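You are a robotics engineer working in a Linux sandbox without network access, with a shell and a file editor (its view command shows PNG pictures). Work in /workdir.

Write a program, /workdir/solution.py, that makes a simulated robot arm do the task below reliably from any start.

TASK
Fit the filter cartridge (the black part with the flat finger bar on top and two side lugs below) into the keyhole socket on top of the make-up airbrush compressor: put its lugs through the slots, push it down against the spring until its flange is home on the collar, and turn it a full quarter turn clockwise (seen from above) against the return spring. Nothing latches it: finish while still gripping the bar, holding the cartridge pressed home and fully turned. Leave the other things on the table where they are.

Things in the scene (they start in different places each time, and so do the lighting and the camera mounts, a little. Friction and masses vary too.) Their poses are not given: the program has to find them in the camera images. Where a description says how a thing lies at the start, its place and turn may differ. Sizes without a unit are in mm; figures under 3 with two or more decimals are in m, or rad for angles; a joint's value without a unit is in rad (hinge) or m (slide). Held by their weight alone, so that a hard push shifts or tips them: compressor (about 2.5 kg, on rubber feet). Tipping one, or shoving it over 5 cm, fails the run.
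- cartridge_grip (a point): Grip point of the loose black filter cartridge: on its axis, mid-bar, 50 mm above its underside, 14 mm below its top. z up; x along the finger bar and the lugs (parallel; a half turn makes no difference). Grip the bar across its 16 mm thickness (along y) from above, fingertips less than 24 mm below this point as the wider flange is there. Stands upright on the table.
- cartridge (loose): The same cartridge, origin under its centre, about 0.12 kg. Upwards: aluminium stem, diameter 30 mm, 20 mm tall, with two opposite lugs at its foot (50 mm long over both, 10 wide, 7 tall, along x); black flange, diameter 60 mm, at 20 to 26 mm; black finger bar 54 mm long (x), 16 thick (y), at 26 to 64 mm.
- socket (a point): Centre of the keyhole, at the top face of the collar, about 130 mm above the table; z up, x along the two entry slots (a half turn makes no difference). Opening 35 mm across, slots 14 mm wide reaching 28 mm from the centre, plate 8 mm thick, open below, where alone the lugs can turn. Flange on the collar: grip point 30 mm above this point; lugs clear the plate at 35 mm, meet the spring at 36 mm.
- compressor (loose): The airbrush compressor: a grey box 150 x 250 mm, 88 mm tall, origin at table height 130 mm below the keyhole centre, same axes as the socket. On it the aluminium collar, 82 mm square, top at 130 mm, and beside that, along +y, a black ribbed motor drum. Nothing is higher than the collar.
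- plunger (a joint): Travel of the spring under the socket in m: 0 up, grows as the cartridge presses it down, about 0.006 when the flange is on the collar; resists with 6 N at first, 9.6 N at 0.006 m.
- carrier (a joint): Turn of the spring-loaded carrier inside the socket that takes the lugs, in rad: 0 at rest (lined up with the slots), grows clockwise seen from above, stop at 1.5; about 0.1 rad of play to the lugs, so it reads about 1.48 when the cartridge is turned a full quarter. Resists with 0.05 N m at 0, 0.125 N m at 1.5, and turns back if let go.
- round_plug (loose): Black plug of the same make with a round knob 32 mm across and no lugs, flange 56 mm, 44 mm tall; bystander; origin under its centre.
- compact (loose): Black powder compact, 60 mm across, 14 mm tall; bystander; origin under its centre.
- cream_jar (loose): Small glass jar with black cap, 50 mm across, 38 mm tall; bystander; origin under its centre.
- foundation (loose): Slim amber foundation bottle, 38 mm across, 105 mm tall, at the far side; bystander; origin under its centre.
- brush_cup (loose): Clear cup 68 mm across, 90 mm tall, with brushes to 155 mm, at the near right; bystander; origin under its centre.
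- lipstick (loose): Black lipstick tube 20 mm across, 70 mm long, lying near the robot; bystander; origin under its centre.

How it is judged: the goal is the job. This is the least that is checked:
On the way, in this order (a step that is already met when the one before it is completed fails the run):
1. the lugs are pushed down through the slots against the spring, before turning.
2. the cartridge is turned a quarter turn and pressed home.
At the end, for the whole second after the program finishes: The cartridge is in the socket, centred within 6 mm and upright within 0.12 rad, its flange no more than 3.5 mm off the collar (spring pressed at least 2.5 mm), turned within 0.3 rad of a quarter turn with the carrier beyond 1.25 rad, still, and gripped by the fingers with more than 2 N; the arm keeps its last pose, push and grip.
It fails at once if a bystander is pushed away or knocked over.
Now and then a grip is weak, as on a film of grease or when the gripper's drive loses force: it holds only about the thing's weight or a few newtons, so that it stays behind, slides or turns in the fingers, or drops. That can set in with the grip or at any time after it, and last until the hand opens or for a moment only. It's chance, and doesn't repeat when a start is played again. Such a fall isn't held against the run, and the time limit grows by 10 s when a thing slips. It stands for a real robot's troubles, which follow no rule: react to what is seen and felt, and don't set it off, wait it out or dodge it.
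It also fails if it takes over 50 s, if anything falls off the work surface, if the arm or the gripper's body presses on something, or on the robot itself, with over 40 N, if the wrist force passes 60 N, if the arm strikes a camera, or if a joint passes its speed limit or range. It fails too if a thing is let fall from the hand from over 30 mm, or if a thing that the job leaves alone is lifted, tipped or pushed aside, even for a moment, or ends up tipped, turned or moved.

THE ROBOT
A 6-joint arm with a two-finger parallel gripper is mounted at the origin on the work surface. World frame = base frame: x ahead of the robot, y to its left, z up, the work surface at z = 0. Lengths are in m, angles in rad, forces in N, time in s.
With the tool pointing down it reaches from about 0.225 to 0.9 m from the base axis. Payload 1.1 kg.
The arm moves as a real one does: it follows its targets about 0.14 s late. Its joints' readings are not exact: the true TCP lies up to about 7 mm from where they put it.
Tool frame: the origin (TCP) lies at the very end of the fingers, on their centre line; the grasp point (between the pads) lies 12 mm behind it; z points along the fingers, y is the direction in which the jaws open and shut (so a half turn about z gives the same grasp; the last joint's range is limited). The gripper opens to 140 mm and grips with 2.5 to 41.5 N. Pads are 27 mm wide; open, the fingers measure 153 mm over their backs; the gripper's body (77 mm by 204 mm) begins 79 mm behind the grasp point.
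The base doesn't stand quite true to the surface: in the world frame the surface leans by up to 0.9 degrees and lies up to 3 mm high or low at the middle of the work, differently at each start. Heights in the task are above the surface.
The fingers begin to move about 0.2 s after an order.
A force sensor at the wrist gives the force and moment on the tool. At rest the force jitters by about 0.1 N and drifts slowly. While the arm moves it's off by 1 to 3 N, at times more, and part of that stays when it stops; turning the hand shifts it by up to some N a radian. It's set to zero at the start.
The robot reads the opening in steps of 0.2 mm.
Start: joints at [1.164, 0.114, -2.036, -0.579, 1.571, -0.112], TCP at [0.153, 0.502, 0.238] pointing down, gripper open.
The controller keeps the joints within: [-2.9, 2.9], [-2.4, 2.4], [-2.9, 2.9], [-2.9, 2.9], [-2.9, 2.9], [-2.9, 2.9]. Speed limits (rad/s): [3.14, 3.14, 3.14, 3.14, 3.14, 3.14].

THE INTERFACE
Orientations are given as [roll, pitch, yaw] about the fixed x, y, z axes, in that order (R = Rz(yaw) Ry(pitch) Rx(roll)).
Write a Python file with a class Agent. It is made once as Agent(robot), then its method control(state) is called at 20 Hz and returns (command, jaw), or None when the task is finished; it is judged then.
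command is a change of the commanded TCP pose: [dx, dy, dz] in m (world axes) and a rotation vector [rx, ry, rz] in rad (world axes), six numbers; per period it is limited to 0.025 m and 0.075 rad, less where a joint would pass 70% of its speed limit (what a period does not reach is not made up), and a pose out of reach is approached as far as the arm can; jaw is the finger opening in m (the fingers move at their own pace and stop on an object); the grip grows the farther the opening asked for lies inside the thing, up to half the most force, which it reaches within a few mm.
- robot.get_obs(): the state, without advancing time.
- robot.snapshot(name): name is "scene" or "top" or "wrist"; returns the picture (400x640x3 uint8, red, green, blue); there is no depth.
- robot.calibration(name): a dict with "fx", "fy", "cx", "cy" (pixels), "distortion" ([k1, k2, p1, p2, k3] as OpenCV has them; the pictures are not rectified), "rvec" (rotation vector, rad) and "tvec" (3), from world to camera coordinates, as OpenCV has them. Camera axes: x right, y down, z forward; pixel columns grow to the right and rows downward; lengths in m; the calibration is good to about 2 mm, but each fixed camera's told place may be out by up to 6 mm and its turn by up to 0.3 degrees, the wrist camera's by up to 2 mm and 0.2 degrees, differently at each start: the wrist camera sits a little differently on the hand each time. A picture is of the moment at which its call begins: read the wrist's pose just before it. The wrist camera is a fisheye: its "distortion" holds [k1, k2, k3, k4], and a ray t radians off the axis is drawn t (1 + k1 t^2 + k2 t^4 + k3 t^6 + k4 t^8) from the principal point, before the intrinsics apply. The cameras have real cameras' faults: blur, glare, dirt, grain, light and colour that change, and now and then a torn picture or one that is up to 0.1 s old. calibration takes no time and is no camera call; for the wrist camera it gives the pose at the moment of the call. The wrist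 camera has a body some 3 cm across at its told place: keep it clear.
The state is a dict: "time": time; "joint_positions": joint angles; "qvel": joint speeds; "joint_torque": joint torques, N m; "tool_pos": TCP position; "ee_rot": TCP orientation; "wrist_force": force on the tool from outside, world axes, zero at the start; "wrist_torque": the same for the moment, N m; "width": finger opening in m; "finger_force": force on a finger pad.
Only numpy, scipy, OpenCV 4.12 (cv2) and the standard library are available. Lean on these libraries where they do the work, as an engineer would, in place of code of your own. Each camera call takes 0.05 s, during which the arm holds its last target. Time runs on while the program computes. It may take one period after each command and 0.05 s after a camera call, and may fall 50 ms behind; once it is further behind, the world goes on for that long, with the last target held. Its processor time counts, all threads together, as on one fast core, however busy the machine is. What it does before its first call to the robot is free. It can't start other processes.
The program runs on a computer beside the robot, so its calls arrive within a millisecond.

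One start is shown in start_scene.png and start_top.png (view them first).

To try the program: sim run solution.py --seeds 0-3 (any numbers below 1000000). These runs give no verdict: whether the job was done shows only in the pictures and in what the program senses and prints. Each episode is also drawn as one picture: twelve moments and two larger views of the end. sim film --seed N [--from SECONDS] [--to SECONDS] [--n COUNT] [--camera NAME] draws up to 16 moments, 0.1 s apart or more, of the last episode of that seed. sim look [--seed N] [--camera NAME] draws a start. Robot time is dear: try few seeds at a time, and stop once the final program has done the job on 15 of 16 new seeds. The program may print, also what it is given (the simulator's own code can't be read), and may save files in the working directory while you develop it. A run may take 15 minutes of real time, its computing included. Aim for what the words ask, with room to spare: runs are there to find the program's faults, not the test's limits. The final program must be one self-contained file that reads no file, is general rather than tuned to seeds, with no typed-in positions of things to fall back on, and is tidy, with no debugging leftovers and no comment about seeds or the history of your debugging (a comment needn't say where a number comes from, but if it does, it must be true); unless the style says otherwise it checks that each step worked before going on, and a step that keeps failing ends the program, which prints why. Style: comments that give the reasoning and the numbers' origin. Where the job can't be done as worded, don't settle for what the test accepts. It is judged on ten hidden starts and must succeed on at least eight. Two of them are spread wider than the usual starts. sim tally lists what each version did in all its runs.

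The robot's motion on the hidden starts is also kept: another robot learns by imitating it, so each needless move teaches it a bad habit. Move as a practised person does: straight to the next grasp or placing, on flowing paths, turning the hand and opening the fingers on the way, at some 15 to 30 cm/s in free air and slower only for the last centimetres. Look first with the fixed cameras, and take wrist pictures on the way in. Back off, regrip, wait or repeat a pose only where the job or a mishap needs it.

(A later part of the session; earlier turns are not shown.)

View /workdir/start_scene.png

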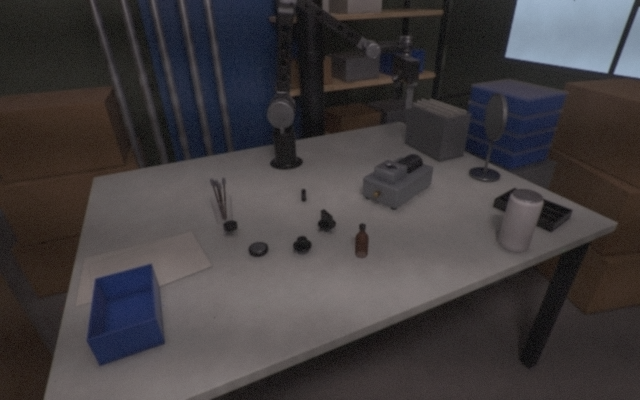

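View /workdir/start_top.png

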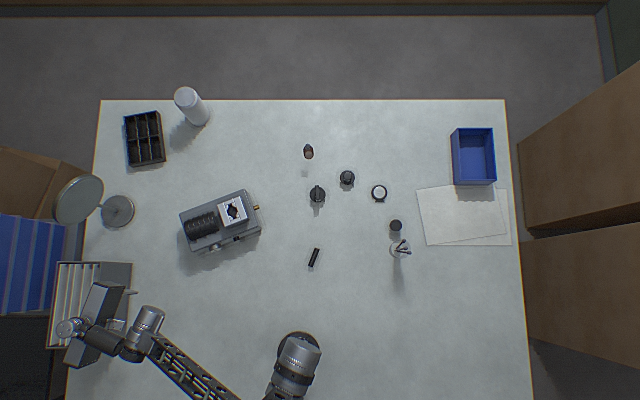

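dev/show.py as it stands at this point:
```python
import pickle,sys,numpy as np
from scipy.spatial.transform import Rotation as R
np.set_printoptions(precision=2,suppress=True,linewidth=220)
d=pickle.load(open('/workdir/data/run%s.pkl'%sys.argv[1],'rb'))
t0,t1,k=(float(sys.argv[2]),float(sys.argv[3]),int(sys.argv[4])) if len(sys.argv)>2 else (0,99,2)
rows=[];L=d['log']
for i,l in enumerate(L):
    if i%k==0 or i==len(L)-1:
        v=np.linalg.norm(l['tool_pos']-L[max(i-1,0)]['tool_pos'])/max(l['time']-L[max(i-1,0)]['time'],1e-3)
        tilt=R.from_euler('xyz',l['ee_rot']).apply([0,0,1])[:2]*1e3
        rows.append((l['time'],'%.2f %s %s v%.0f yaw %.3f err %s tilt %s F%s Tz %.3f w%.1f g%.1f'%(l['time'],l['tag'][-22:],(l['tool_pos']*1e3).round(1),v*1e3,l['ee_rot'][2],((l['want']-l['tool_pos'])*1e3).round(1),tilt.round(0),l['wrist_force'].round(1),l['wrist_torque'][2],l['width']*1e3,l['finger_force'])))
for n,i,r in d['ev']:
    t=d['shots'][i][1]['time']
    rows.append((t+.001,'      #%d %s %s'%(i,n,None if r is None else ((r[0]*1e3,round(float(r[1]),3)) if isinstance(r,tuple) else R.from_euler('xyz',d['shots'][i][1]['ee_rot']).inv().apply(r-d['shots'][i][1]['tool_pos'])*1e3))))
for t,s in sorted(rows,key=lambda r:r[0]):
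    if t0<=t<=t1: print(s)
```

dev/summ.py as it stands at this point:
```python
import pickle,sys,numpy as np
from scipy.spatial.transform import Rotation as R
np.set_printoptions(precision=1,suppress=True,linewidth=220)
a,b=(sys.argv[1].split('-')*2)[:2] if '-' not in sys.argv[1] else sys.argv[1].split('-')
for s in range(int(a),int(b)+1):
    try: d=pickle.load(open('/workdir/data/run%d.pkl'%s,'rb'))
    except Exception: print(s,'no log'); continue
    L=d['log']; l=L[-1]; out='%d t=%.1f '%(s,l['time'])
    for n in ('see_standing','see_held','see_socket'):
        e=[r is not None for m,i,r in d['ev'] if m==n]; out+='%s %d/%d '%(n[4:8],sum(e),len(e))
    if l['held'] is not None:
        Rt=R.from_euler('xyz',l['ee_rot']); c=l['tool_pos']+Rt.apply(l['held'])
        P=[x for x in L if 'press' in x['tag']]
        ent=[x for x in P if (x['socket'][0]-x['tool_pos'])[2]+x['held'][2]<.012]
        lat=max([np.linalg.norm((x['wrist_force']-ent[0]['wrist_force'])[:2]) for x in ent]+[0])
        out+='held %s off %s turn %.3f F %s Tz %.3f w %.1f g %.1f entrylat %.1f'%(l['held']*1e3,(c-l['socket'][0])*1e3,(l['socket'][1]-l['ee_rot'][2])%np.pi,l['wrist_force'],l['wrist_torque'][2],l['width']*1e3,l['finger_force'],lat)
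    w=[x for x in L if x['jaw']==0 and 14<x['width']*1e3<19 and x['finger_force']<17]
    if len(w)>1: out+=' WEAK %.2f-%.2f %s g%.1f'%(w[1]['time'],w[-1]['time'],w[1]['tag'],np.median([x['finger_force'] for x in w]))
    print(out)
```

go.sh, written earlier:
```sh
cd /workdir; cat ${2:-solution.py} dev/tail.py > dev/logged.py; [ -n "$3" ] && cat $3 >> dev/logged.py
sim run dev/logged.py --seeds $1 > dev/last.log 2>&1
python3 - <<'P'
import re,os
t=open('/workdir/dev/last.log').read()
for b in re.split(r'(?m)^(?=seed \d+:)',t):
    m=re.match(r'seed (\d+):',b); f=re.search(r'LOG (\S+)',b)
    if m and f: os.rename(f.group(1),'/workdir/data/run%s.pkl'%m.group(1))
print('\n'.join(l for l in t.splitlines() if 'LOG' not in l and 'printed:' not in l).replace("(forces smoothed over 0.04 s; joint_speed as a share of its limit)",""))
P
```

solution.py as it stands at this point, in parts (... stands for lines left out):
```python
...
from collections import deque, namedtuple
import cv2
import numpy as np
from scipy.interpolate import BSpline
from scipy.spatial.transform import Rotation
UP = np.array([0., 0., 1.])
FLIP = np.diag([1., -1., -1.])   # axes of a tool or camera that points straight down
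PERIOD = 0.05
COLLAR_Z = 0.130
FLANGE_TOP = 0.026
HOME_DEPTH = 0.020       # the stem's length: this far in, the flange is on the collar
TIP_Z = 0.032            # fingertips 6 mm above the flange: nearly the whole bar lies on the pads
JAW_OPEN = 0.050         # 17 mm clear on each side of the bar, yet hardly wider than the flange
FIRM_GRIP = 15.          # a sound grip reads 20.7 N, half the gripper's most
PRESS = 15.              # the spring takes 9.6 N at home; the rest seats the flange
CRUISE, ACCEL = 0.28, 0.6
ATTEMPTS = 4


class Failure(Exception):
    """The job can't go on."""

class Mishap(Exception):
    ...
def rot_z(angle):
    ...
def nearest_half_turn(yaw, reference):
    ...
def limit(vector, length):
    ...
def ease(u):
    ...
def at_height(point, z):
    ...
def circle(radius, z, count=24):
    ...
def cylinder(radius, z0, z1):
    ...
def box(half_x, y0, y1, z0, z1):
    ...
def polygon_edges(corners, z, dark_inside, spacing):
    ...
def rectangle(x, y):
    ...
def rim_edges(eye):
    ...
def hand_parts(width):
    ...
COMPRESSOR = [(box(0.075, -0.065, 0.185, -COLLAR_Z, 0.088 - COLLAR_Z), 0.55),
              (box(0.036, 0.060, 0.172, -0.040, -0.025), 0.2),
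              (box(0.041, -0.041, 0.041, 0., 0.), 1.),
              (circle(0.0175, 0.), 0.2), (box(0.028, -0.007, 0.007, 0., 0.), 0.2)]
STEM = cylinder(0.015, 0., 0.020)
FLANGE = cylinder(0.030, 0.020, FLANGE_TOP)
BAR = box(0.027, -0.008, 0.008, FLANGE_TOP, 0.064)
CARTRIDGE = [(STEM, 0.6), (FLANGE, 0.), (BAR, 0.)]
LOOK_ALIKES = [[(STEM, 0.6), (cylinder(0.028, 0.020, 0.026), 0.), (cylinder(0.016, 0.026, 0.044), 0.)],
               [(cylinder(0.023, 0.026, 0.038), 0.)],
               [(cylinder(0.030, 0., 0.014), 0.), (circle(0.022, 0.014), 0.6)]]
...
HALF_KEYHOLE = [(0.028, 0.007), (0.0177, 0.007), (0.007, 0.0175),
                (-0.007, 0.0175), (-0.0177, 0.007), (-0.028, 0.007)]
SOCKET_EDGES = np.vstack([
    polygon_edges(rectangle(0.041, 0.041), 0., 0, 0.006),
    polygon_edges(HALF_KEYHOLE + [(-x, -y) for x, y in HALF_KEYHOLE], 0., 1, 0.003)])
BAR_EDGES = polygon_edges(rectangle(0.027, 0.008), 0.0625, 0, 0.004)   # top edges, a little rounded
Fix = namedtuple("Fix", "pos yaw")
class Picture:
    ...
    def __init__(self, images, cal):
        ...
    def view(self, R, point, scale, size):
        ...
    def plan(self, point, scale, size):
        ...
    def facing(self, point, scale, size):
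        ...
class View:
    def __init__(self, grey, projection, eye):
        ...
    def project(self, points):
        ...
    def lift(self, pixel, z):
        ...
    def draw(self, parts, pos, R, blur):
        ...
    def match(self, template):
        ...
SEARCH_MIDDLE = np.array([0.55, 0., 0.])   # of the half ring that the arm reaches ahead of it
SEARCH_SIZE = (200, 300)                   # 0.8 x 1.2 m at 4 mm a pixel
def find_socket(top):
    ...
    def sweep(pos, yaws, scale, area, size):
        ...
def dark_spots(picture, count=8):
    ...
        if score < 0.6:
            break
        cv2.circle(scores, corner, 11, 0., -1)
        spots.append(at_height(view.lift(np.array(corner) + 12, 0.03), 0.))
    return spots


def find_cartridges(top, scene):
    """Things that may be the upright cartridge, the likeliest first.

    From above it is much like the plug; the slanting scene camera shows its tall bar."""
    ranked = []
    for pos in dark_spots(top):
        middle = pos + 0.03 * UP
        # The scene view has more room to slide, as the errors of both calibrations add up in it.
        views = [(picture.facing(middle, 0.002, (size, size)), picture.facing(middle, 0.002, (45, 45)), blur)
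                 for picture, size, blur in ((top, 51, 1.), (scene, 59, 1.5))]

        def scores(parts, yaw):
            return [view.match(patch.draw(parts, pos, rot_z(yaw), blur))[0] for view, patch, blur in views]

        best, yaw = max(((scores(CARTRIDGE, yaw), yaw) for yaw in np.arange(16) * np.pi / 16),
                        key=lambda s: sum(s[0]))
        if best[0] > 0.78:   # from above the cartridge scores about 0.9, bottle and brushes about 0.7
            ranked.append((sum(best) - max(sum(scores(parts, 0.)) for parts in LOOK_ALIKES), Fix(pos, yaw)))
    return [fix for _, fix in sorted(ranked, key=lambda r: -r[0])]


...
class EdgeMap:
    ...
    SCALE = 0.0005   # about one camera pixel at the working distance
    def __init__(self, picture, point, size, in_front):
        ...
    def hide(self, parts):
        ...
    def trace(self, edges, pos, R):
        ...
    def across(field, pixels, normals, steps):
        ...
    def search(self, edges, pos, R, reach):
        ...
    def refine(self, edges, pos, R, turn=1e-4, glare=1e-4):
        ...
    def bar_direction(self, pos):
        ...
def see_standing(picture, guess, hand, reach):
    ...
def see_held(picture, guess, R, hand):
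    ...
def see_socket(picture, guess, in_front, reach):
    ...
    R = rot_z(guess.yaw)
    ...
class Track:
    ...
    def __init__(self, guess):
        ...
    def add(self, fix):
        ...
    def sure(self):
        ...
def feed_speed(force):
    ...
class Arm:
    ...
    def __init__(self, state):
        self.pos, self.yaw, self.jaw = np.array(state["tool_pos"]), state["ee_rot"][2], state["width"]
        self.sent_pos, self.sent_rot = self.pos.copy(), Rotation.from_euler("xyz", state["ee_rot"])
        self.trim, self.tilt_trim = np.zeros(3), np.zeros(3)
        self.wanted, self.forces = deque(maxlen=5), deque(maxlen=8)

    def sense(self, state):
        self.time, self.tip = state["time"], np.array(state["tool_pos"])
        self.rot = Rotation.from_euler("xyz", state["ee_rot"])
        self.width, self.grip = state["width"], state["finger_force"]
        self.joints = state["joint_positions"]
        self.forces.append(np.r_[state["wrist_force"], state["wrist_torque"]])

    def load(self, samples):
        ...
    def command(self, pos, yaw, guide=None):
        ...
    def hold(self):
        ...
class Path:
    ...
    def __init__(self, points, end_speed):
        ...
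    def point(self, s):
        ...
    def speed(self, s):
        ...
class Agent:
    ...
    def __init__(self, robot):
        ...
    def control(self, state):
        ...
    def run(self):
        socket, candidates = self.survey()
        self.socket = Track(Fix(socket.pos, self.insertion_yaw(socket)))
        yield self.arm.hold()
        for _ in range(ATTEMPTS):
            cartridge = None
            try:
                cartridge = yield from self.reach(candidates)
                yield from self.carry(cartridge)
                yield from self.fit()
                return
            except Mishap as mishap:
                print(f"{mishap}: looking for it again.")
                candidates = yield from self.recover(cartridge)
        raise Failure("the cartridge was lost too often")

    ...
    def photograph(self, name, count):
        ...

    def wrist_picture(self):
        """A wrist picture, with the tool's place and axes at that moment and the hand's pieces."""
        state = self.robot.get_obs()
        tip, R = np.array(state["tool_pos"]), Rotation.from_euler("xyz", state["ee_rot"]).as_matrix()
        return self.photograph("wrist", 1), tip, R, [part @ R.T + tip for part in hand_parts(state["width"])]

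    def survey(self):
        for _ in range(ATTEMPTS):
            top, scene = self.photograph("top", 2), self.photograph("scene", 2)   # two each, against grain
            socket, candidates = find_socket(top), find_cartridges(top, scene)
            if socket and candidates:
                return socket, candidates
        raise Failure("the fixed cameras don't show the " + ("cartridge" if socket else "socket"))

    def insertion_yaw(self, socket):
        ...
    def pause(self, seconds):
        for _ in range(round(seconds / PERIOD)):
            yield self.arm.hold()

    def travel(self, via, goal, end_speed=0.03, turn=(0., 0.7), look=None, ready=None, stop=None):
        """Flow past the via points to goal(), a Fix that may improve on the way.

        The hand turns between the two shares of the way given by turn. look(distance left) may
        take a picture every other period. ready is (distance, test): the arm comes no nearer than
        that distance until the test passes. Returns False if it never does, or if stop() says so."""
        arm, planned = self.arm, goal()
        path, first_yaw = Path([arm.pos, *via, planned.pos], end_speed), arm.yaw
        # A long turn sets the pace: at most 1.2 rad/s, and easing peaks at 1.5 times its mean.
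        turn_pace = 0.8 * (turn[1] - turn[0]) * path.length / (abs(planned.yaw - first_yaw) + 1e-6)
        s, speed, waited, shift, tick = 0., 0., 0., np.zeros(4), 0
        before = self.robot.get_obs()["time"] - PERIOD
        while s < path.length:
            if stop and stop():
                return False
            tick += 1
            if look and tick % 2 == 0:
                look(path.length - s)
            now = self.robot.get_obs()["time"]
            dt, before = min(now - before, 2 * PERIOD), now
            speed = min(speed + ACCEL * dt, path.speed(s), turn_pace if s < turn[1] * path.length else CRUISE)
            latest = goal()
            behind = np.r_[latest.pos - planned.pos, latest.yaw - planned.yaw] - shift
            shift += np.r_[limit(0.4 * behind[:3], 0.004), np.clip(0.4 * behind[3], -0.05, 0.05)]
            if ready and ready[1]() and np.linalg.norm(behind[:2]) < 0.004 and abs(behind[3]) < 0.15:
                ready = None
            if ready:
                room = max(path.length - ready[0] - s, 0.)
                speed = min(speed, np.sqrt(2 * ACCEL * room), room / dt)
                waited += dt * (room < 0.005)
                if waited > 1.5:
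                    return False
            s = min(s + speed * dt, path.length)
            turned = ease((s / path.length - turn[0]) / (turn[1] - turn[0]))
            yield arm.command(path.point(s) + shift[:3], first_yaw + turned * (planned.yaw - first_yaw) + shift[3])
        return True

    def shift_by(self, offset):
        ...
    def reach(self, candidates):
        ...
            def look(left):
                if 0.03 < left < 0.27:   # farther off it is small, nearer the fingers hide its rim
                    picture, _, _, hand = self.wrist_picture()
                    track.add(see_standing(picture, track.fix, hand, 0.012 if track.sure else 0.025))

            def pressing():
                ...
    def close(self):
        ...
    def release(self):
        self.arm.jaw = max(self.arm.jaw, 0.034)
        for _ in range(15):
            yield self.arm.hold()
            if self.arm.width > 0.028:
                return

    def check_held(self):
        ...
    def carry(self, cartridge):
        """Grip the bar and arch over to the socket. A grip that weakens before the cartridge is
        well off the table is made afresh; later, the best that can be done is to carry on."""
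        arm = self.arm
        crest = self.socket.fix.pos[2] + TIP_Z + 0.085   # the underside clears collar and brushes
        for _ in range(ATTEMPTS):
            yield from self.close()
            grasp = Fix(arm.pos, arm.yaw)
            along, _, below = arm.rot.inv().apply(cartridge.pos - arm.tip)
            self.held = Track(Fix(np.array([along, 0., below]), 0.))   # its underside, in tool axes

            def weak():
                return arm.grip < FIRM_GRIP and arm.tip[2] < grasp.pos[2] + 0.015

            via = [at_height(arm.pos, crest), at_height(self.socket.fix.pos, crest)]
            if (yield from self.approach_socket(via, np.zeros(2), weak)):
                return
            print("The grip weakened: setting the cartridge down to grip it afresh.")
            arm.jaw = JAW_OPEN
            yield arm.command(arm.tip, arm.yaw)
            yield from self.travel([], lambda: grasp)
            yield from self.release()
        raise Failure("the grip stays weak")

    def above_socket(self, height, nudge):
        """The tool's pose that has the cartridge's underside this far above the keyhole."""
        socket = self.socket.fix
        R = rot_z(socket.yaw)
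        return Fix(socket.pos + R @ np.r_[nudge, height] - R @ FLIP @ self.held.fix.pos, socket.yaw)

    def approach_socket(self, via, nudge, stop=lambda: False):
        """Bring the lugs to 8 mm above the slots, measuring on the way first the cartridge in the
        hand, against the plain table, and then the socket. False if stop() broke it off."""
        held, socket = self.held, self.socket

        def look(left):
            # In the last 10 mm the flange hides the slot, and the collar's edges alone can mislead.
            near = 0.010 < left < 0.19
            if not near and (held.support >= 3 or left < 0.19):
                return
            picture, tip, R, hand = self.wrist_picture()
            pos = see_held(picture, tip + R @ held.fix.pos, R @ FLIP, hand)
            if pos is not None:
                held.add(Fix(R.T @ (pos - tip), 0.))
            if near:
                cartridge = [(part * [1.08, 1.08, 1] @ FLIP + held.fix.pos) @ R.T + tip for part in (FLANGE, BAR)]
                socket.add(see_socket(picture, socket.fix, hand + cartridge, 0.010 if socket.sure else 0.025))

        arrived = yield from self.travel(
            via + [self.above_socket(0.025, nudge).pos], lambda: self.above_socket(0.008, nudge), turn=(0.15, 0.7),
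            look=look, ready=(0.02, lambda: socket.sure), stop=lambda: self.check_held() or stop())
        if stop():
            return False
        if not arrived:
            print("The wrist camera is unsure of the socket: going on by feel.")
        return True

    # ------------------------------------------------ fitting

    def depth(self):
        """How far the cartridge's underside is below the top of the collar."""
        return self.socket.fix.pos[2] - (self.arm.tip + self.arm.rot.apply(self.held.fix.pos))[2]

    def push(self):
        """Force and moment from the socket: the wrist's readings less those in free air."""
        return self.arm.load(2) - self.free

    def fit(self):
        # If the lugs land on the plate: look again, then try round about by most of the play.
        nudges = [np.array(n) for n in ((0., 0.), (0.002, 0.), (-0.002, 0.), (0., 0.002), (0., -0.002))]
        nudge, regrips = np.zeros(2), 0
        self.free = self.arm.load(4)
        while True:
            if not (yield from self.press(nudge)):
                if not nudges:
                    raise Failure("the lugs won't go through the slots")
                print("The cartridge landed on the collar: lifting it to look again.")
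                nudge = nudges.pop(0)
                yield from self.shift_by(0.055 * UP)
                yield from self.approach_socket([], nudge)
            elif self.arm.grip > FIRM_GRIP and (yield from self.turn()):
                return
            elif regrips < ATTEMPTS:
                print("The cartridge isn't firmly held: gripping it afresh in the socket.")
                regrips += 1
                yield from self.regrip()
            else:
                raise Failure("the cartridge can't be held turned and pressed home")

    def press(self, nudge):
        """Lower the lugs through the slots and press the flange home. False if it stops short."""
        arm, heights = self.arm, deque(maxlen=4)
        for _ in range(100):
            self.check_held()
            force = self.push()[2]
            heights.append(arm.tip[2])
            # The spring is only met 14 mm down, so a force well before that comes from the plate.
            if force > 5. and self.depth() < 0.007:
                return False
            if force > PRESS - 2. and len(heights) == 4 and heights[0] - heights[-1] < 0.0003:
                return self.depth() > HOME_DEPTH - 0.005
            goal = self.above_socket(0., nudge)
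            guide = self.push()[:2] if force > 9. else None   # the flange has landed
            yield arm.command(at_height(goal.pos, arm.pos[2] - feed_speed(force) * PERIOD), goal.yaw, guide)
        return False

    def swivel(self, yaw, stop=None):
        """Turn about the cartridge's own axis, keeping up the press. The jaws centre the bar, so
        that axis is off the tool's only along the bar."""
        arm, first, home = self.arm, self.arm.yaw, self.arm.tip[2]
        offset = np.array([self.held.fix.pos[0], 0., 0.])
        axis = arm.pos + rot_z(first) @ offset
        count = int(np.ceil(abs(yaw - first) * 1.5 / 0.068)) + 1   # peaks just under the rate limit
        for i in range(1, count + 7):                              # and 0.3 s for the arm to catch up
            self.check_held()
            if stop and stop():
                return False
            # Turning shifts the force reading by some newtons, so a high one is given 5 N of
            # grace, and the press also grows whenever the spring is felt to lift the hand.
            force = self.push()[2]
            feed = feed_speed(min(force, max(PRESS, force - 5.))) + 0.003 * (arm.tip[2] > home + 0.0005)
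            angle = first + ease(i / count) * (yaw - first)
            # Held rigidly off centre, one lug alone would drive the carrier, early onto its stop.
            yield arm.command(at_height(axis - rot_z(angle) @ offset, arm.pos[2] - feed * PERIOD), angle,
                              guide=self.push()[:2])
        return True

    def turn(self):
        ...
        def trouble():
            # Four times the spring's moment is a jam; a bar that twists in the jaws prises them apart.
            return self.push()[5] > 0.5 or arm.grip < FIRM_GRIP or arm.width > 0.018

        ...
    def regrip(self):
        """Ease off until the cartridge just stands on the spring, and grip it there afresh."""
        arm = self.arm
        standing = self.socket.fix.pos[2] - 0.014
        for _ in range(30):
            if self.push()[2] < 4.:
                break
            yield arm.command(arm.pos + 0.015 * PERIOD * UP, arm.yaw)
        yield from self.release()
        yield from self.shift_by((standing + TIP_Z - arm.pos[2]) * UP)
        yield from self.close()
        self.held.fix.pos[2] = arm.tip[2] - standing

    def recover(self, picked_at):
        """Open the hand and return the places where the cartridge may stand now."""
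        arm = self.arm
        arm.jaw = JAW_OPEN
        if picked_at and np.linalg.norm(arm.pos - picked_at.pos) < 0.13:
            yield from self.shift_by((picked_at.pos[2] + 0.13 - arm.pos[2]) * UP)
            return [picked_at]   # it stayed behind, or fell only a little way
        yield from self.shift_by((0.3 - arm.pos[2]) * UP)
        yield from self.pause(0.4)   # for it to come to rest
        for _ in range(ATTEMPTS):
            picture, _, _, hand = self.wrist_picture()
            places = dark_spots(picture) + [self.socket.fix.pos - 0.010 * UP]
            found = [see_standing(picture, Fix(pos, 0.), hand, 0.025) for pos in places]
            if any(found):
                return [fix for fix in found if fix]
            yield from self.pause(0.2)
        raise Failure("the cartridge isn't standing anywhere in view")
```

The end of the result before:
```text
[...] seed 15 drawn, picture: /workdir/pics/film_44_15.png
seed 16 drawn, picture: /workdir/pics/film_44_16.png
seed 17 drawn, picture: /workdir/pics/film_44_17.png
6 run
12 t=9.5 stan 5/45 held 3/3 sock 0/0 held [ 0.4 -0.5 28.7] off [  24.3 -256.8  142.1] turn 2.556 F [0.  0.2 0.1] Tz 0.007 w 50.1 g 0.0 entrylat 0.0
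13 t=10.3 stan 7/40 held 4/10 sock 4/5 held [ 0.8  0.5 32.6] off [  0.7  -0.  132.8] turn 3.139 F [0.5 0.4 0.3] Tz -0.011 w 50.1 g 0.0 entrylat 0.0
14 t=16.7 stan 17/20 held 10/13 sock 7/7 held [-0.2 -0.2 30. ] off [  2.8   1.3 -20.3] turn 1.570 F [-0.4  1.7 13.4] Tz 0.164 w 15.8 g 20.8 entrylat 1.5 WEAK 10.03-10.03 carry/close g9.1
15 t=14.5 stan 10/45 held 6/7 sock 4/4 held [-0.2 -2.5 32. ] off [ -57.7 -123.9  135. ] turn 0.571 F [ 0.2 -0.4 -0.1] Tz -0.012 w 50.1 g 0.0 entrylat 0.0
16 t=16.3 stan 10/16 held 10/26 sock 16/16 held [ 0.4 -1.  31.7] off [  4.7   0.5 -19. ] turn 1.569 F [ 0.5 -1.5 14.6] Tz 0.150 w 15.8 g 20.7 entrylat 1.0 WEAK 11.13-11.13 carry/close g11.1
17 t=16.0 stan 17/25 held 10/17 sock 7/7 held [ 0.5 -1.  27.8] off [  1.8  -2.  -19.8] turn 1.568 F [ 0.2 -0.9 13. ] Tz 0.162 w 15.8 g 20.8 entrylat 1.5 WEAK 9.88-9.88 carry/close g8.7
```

```bash
cd /workdir; python3 - <<'E'
import cv2,numpy as np
T=[cv2.imread('pics/film_44_%d.png'%s)[675:] for s in (12,13,15)]
cv2.imwrite('pics/t.png',np.vstack(T))
E
python3 dev/show.py 15 7 15 6 | grep -v None
```

View /workdir/pics/t.png

```text
      #16 see_held [-0.19 -2.52 31.83]
      #16 see_socket (array([525.51, 198.17, 133.85]), -0.456)
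      #17 see_socket (array([525.31, 197.83, 134.88]), -0.464)
7.28 ecover/shift_by/travel [517.8 172.8 236.4] v248 yaw -0.453 err [  6.5  22.4 -11.7] tilt [ 0. -0.] F[-0.1 -0.   0.3] Tz -0.012 w10.5 g0.0
7.58 ecover/shift_by/travel [523.7 194.2 235.1] v100 yaw -0.457 err [ 0.6  1.1 26.6] tilt [-3. -1.] F[-0.5 -0.8 -1.7] Tz -0.017 w13.9 g0.0
7.88 ecover/shift_by/travel [525.5 195.3 277.9] v118 yaw -0.458 err [-1.2 -0.1 14.5] tilt [5. 1.] F[ 1.1 -1.7  0.3] Tz -0.001 w49.7 g0.0
8.18 recover/pause [524.5 195.8 299.7] v41 yaw -0.457 err [-0.2 -0.6  0.3] tilt [1. 0.] F[ 0.2 -0.2  1.2] Tz -0.020 w50.1 g0.0
8.48 reach/travel [523.9 195.8 300.7] v0 yaw -0.457 err [-0.1 -1.7 -1.5] tilt [-2. -0.] F[ 0.2 -0.5  0.3] Tz -0.029 w50.1 g0.0
      #18 see_standing (array([464.58,  72.45,  10.19]), -0.826)
8.83 reach/travel [520.2 187.6 294.5] v106 yaw -0.459 err [-10.7 -22.8 -19.3] tilt [1. 0.] F[-0.  -0.1 -0.3] Tz -0.003 w50.1 g0.0
      #19 see_standing (array([461.48,  67.83,   5.77]), -0.927)
      #20 see_standing (array([465.57,  72.76,  11.13]), -1.03)
9.23 reach/travel [490.2 125.6 244. ] v298 yaw -0.628 err [-16.4 -35.  -31.8] tilt [-0.  0.] F[-1.2 -1.7 -0. ] Tz -0.002 w50.1 g0.0
9.68 reach/travel [467.   75.  161.9] v259 yaw -0.998 err [ -1.5  -2.3 -46.2] tilt [ 2. -0.] F[-1.4 -0.7 -2.4] Tz -0.027 w50.1 g0.0
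10.13 reach/travel [465.7  73.  105.2] v13 yaw -1.029 err [-0.1 -0.2 -2. ] tilt [ 0. -0.] F[ 0.  -0.8  0.5] Tz -0.000 w50.1 g0.0
10.58 reach/travel [465.9  72.7 104.6] v2 yaw -1.030 err [-0.4  0.1 -1.5] tilt [ 1. -1.] F[ 0.1 -0.3  0.2] Tz -0.012 w50.1 g0.0
11.03 reach/travel [465.5  72.7 104.3] v1 yaw -1.030 err [ 0.1  0.1 -1.2] tilt [-1. -0.] F[-0.1 -0.2 -0.1] Tz -0.012 w50.1 g0.0
11.43 reach/shift_by/travel [465.2  72.8 104.1] v2 yaw -1.030 err [0.4 0.  8. ] tilt [-2.  0.] F[ 0.6 -0.6  0.1] Tz -0.000 w50.1 g0.0
11.73 reach/shift_by/travel [464.8  72.7 128.5] v153 yaw -1.030 err [ 0.7  0.  25.9] tilt [-3. -0.] F[ 0.  -1.9  0.3] Tz -0.014 w50.1 g0.0
12.03 reach/shift_by/travel [466.2  72.8 166.4] v92 yaw -1.030 err [-0.6 -0.  12.4] tilt [3. 0.] F[-0.8 -0.3  0.5] Tz 0.005 w50.1 g0.0
12.33 ecover/shift_by/travel [465.5  72.8 183.7] v45 yaw -1.030 err [ 0. -0. 19.] tilt [-1.  0.] F[-1.5 -0.7 -0.1] Tz -0.016 w50.1 g0.0
12.63 ecover/shift_by/travel [465.7  72.8 226. ] v206 yaw -1.030 err [-0.1 -0.  33.7] tilt [-1.  0.] F[-0.1 -0.3  0.4] Tz -0.017 w50.1 g0.0
12.93 ecover/shift_by/travel [466.1  72.8 275.2] v120 yaw -1.030 err [-0.5 -0.  16.2] tilt [3. 0.] F[ 1.3 -0.7 -0.5] Tz -0.002 w50.1 g0.0
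13.23 recover/pause [465.7  72.8 298.9] v50 yaw -1.030 err [-0.2 -0.   1.1] tilt [1. 0.] F[ 0.4 -0.7  1.1] Tz -0.020 w50.1 g0.0
13.53 recover/pause [465.3  72.7 300.6] v1 yaw -1.030 err [ 0.3  0.  -0.6] tilt [-1. -0.] F[-0.1 -0.5 -0.2] Tz 0.002 w50.1 g0.0
13.93 recover/pause [465.4  72.7 300.9] v1 yaw -1.030 err [ 0.2  0.1 -0.9] tilt [-1. -0.] F[ 0.1 -0.3  0.1] Tz -0.009 w50.1 g0.0
14.28 recover/pause [465.7  72.7 301.1] v0 yaw -1.030 err [-0.2  0.  -1.1] tilt [ 1. -0.] F[ 0.  -0.5  0.1] Tz -0.020 w50.1 g0.0
14.53  [465.7  72.7 301.1] v0 yaw -1.030 err [-0.2  0.  -1.1] tilt [ 1. -0.] F[ 0.2 -0.4 -0.1] Tz -0.012 w50.1 g0.0
```

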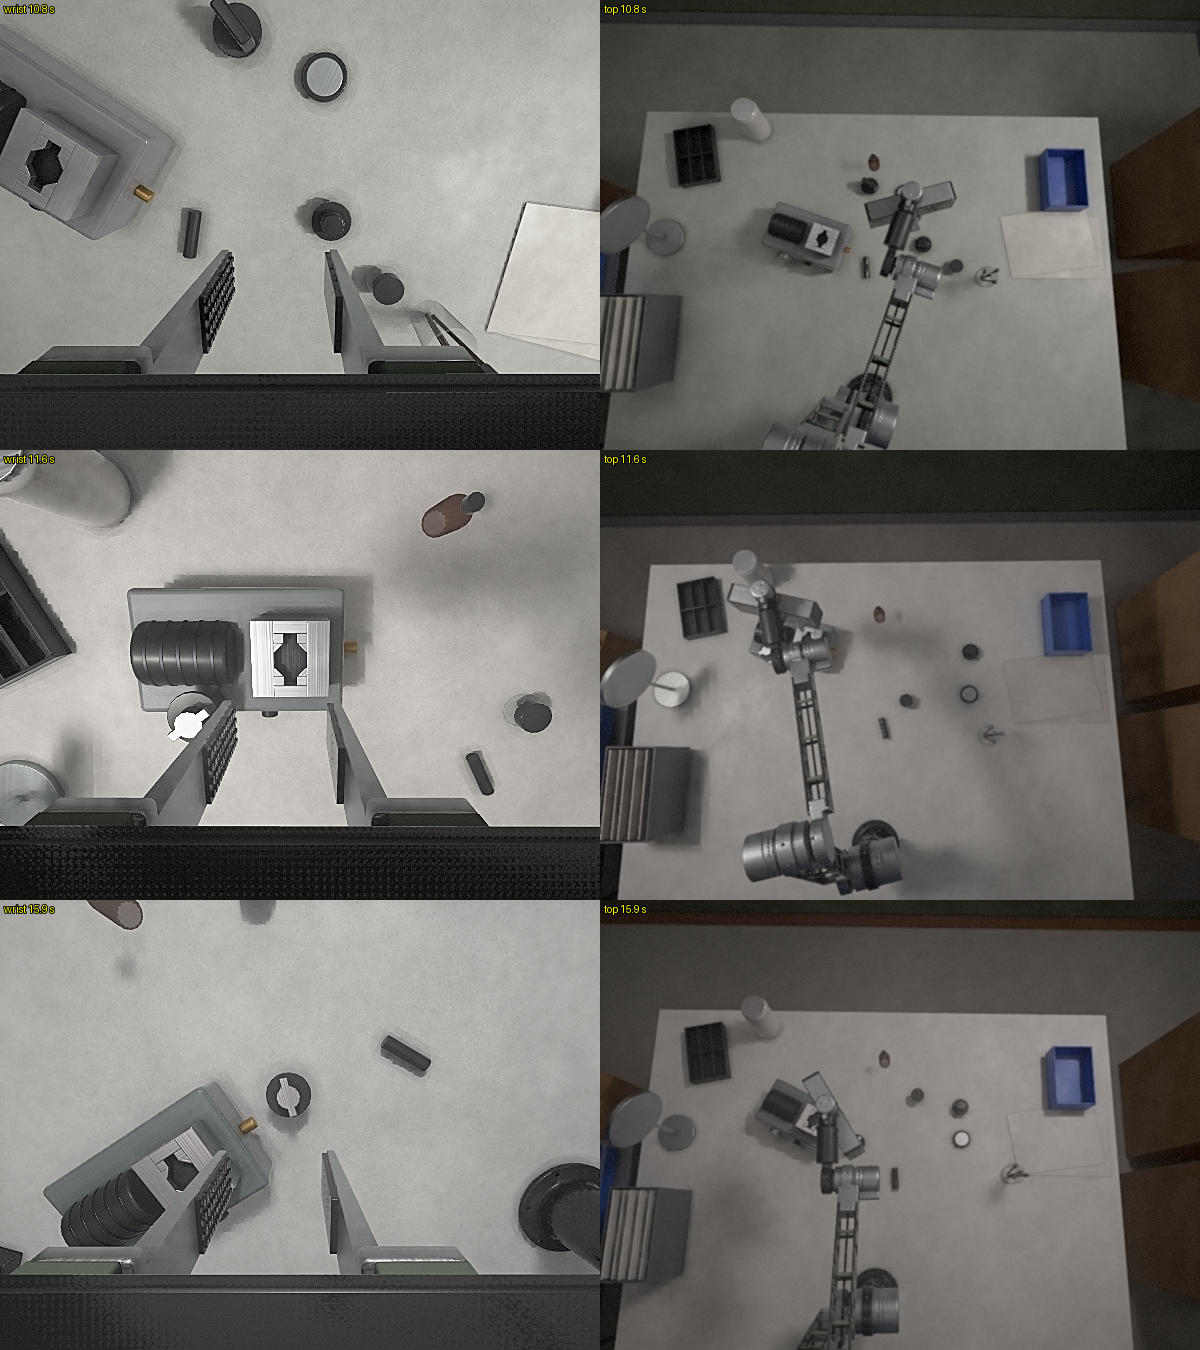

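```bash
cd /workdir; python3 - <<'E'
s=open('solution.py').read()
def rep(a,b):
    global s
    assert s.count(a)==1,(s.count(a),a); s=s.replace(a,b)
a=s.index('    def depth(self)'); b=s.index('    def push(self)')
s=s[:a]+s[b:]
a=s.index('    def fit(self)'); b=s.index('    def swivel(self')
s=s[:a]+'''    def fit(self):
        arm = self.arm
        # If the lugs land on the plate: look again, then try round about by most of the play.
        nudges = [np.array(n) for n in ((0., 0.), (0.002, 0.), (-0.002, 0.), (0., 0.002), (0., -0.002))]
        nudge, regrips = np.zeros(2), 0
        self.free = arm.load(4)
        while True:
            if not (yield from self.press(nudge)):
                if not nudges:
                    raise Failure("the lugs won't go through the slots")
                print("The cartridge landed on the collar: lifting it to look again.")
                nudge = nudges.pop(0)
                yield arm.command(at_height(arm.pos, arm.tip[2]), arm.yaw)
                yield from self.shift_by(0.055 * UP)
                yield from self.approach_socket([], nudge)
                continue
            # A hand that stands 10 mm too high has let the bar slide down the pads.
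            slid = arm.tip[2] - self.socket.fix.pos[2] > TIP_Z - HOME_DEPTH + 0.010
            if not (arm.weak or slid) and (yield from self.turn()):
                return
            if regrips == ATTEMPTS:
                raise Failure("the cartridge can't be held turned and pressed home")
            print("The cartridge isn't firmly held: gripping it afresh in the socket.")
            regrips += 1
            yield from self.regrip()

    def press(self, nudge):
        """Lower the lugs through the slots and press the flange home. False if they land on the
        plate, which is told from the spring by feel: the spring gives 6 mm, the plate nothing."""
        arm, heights, met = self.arm, deque(maxlen=4), None
        for _ in range(120):
            self.check_held()
            force = self.push()[2]
            heights.append(arm.tip[2])
            met = (met or arm.tip[2]) if force > 4. else None
            if force > 11. and met - arm.tip[2] < 0.002:
                return False
            if force > PRESS - 2. and heights[0] - heights[-1] < 0.0003:
                return True
            goal = self.above_socket(0., nudge)
            guide = self.push()[:2] if force > 9. else None   # the flange has landed
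            yield arm.command(at_height(goal.pos, arm.pos[2] - feed_speed(force) * PERIOD), goal.yaw, guide)
            if arm.tip[2] < self.socket.fix.pos[2] - 0.002:   # no room is left for a flange under the fingers
                raise Failure("the cartridge met no resistance where the socket should be")
        return False

'''+s[b:]
rep("or arm.grip < FIRM_GRIP or arm.width > 0.018","or arm.weak or arm.width > 0.018")
rep('''        self.wanted, self.forces = deque(maxlen=5), deque(maxlen=8)
''','''        self.wanted, self.forces, self.grip = deque(maxlen=5), deque(maxlen=8), 0.
''')
rep('''        self.time, self.tip = state["time"], np.array(state["tool_pos"])
        self.rot = Rotation.from_euler("xyz", state["ee_rot"])
        self.width, self.grip = state["width"], state["finger_force"]
        self.joints = state["joint_positions"]
''','''        self.tip, self.rot = np.array(state["tool_pos"]), Rotation.from_euler("xyz", state["ee_rot"])
        self.weak = max(self.grip, state["finger_force"]) < FIRM_GRIP   # twice running
        self.width, self.grip = state["width"], state["finger_force"]
''')
rep('''        yield from self.close()
        self.held.fix.pos[2] = arm.tip[2] - standing
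''','''        yield from self.close()
''')
rep("self.arm.jaw = max(self.arm.jaw, 0.034)","self.arm.jaw = JAW_OPEN")
rep('''        held, socket = self.held, self.socket

''','''        self.socket = socket = Track(self.socket.fix)

''')
rep('''            if not near and (held.support >= 3 or left < 0.19):
                return
            picture, tip, R, hand = self.wrist_picture()
            pos = see_held(picture, tip + R @ held.fix.pos, R @ FLIP, hand)
            if pos is not None:
                held.add(Fix(R.T @ (pos - tip), 0.))
            if near:
                cartridge = [(part * [1.08, 1.08, 1] @ FLIP + held.fix.pos) @ R.T + tip for part in (FLANGE, BAR)]
                socket.add(see_socket(picture, socket.fix, hand + cartridge, 0.010 if socket.sure else 0.025))
''','''            if not near and (self.held.support >= 3 or left < 0.19):
                return False
            picture, tip, R, hand = self.wrist_picture()
            self.watch_held(picture, tip, R, hand)
            if near:
                cartridge = [(part * [1.08, 1.08, 1] @ FLIP + self.held.fix.pos) @ R.T + tip for part in (FLANGE, BAR)]
                socket.add(see_socket(picture, socket.fix, hand + cartridge, 0.010 if socket.sure else 0.025))
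            return True
''')
rep('''    def above_socket(self''','''    def watch_held(self, picture, tip, R, hand):
        """Update the cartridge's place in the hand, allowing that it may have slid down the pads."""
        for slide in (0., 0.010, 0.020):
            pos = see_held(picture, tip + R @ (self.held.fix.pos + slide * UP), R @ FLIP, hand)
            if pos is not None:
                seen = Fix(R.T @ (pos - tip), 0.)
                if seen.pos[2] > self.held.fix.pos[2] + 0.005:
                    self.held = Track(seen)
                self.held.add(seen)
                return

    def above_socket(self''')
rep('''                if 0.03 < left < 0.27:   # farther off it is small, nearer the fingers hide its rim
                    picture, _, _, hand = self.wrist_picture()
                    track.add(see_standing(picture, track.fix, hand, 0.012 if track.sure else 0.025))
''','''                if not 0.03 < left < 0.27:   # farther off it is small, nearer the fingers hide its rim
                    return False
                picture, _, _, hand = self.wrist_picture()
                track.add(see_standing(picture, track.fix, hand, 0.012 if track.sure else 0.025))
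                return True
''')
rep('''            if look and tick % 2 == 0:
                look(path.length - s)
''','''            if look and tick % 2 == 0:
                looking = look(path.length - s)
''')
rep("s, speed, waited, shift, tick = 0., 0., 0., np.zeros(4), 0","s, speed, waited, shift, tick, looking = 0., 0., 0., np.zeros(4), 0, False")
rep('''            turned = ease((s / path.length - turn[0]) / (turn[1] - turn[0]))
            yield arm.command(path.point(s) + shift[:3], first_yaw + turned * (planned.yaw - first_yaw) + shift[3])
''','''            # The target stands still during a picture; running half a period ahead evens that out.
            aim = s + 0.5 * speed * PERIOD * (looking and tick % 2)
            turned = ease((aim / path.length - turn[0]) / (turn[1] - turn[0]))
            yield arm.command(path.point(aim) + shift[:3], first_yaw + turned * (planned.yaw - first_yaw) + shift[3])
''')
rep('''look(distance left) may
        take a picture every other period. ready''','''Every other period
        look(distance left) may take a picture, and says if it did. ready''')
rep("CRUISE, ACCEL = 0.28, 0.6","CRUISE, ACCEL = 0.27, 0.6")
rep("TIP_Z + 0.085 ","TIP_Z + 0.075 ")
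rep('''        for _ in range(ATTEMPTS):
            picture, _, _, hand = self.wrist_picture()
            places''','''        for _ in range(2):
            picture, _, _, hand = self.wrist_picture()
            places''')
rep('''            yield from self.pause(0.2)
        raise Failure("the cartridge isn't standing anywhere in view")
''','''            yield arm.hold()
        # It is out of the hand's sight: swing back to the start, clear of the top camera's view.
        aside = Fix(at_height(arm.start.pos, arm.pos[2]), arm.start.yaw)
        yield from self.travel([], lambda: aside, end_speed=0.1)
        return self.survey(margin=0.)[1]
''')
rep('''        self.sent_pos, self.sent_rot =''','''        self.start = Fix(self.pos, self.yaw)
        self.sent_pos, self.sent_rot =''')
rep("    def survey(self):","    def survey(self, margin):")
rep("find_cartridges(top, scene)\n            if","find_cartridges(top, scene, margin)\n            if")
rep("socket, candidates = self.survey()","socket, candidates = self.survey(margin=-0.2)   # it surely stands there: keep doubtful ones too")
rep('''don't show the " + ("cartridge" if socket else "socket"))''','''don't show the " + ("cartridge standing upright" if socket else "socket"))''')
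rep('''def find_cartridges(top, scene):
    """Things that may be the upright cartridge, the likeliest first.
''','''def find_cartridges(top, scene, margin):
    """Things that match the upright cartridge better than any look-alike by margin, the best first.
''')
rep("for _, fix in sorted(ranked, key=lambda r: -r[0])]","for lead, fix in sorted(ranked, key=lambda r: -r[0]) if lead > margin]")
open('solution.py','w').write(s)
E
cat > dev/faults.py <<'E'
_A=Agent
_MODE={}
class Agent(_A):
    """injected faults: 0 socket 4 mm off in x, 1 off in y, 2 weak reading at lift, 3 weak reading in the turn, 4 held height wrong, 5 plug first"""
    def control(s,st):
        if not hasattr(s,'mode'):
            import os
            f='/workdir/dev/cnt'; os.makedirs(f,exist_ok=True)
            for k in range(99):
                try: os.mkdir(f+'/%d'%k); break
                except FileExistsError: pass
            s.mode=k; print('fault',k); s.n=0; s.used=False; s.on=False
        t=s.tag()
        if s.mode in(2,3):
            if not s.used and (('approach' in t) if s.mode==2 else ('swivel' in t and s.arm.yaw<s.socket.fix.yaw-.6)): s.on=s.used=True
            if s.on and st['width']>.025: s.on=False
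            if s.on: st=dict(st,finger_force=st['finger_force']/2)
        if s.mode in(0,1) and s.n==0 and 'fit/shift' in t: s.n=1
        return super().control(st)
    def above_socket(s,h,nudge):
        if s.mode in(0,1) and s.n==0: nudge=nudge+np.array([[.0045,0],[0,.004]][s.mode])
        return super().above_socket(h,nudge)
    def reach(s,c):
        r=yield from super().reach(c)
        if s.mode==4: yield from s.shift_by(.017*UP)
        return Fix(r.pos+(.017*UP if s.mode==4 else 0),r.yaw)
    def survey(s,margin):
        a,c=super().survey(margin)
        if s.mode==5 and len(c)>1 and margin<0: print(c); c=[c[1],c[0]]+c[2:]
        return a,c
E
rm -rf dev/cnt; bash dev/go.sh 20-25 solution.py dev/faults.py; python3 dev/summ.py 20-25
```

```text
seed 20: ran (16.47 s, 0.12 s of it while the program computed)
  peaks : {'wrist_N': 19.16, 'joint_speed': 0.42}
    fault 1
    The cartridge landed on the collar: lifting it to look again.
seed 21: ran (14.67 s, 0.07 s of it while the program computed)
  peaks : {'wrist_N': 13.84, 'joint_speed': 0.42}
    fault 2
    The grip weakened: setting the cartridge down to grip it afresh.
seed 22: ran (18.23 s, 0.08 s of it while the program computed)
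  peaks : {'wrist_N': 14.83, 'joint_speed': 0.42}
    fault 3
    The cartridge isn't firmly held: gripping it afresh in the socket.
seed 23: ran (15.47 s, 0.07 s of it while the program computed)
  peaks : {'wrist_N': 14.96, 'joint_speed': 0.49}
    fault 0
    The cartridge landed on the collar: lifting it to look again.
seed 24: ran (16.29 s, 0.09 s of it while the program computed)
  peaks : {'wrist_N': 19.05, 'joint_speed': 0.41}
    fault 4
    The cartridge isn't firmly held: gripping it afresh in the socket.
seed 25: ran (18.63 s, 0.08 s of it while the program computed)
  peaks : {'wrist_N': 14.7, 'joint_speed': 0.46}
    fault 5
    [Fix(pos=array([ 0.532, -0.262,  0.   ]), yaw=np.float64(1.5707963267948966)), Fix(pos=array([ 0.416, -0.302,  0.   ]), yaw=np.float64(0.0)), Fix(pos=array([ 0.572, -0.158,  0.   ]), yaw=np.float64(2.748893571891069))]
seed 20 drawn, picture: /workdir/pics/film_50_20.png
seed 21 drawn, picture: /workdir/pics/film_50_21.png
seed 22 drawn, picture: /workdir/pics/film_50_22.png
seed 23 drawn, picture: /workdir/pics/film_50_23.png
seed 24 drawn, picture: /workdir/pics/film_50_24.png
seed 25 drawn, picture: /workdir/pics/film_50_25.png
6 run
20 t=15.1 stan 7/11 held 5/38 sock 9/10 held [-0.1 -0.5 29.3] off [  3.2  -0.5 -20.9] turn 1.568 F [-0.  -0.9 14.3] Tz 0.162 w 15.8 g 20.8 entrylat 2.6
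21 t=13.4 stan 7/7 held 7/23 sock 6/7 held [ 0.6 -0.5 28.8] off [  1.4  -2.1 -19. ] turn 1.568 F [-0.7 -0.7 13.4] Tz 0.150 w 15.8 g 20.8 entrylat 1.2 WEAK 6.37-6.37 carry/close g8.8
22 t=16.9 stan 7/8 held 8/21 sock 7/7 held [ 0.6 -0.4 29.4] off [  2.7  -0.1 -16.2] turn 1.570 F [ 0.2  0.4 13.6] Tz 0.155 w 15.8 g 20.8 entrylat 2.1 WEAK 11.13-14.03 fit/turn/swivel g9.3
23 t=14.2 stan 7/8 held 13/17 sock 10/10 held [-0.4 -0.4 29.5] off [  3.7   0.3 -17.9] turn 1.567 F [-0.1 -0.4 13.7] Tz 0.150 w 15.8 g 20.8 entrylat 2.7
24 t=15.0 stan 8/8 held 7/23 sock 5/7 held [-0.7 -2.3 44.5] off [  2.6  -2.8 -31.4] turn 1.569 F [-0.1  0.4 13.9] Tz 0.141 w 15.8 g 20.8 entrylat 1.1 WEAK 12.14-12.14 fit/regrip/close g9.8
25 t=17.3 stan 14/33 held 9/25 sock 8/8 held [-0.1 -2.  29.9] off [  4.8  -2.3 -19.1] turn 1.567 F [-0.6 -0.3 14.3] Tz 0.158 w 15.8 g 20.8 entrylat 1.3
```

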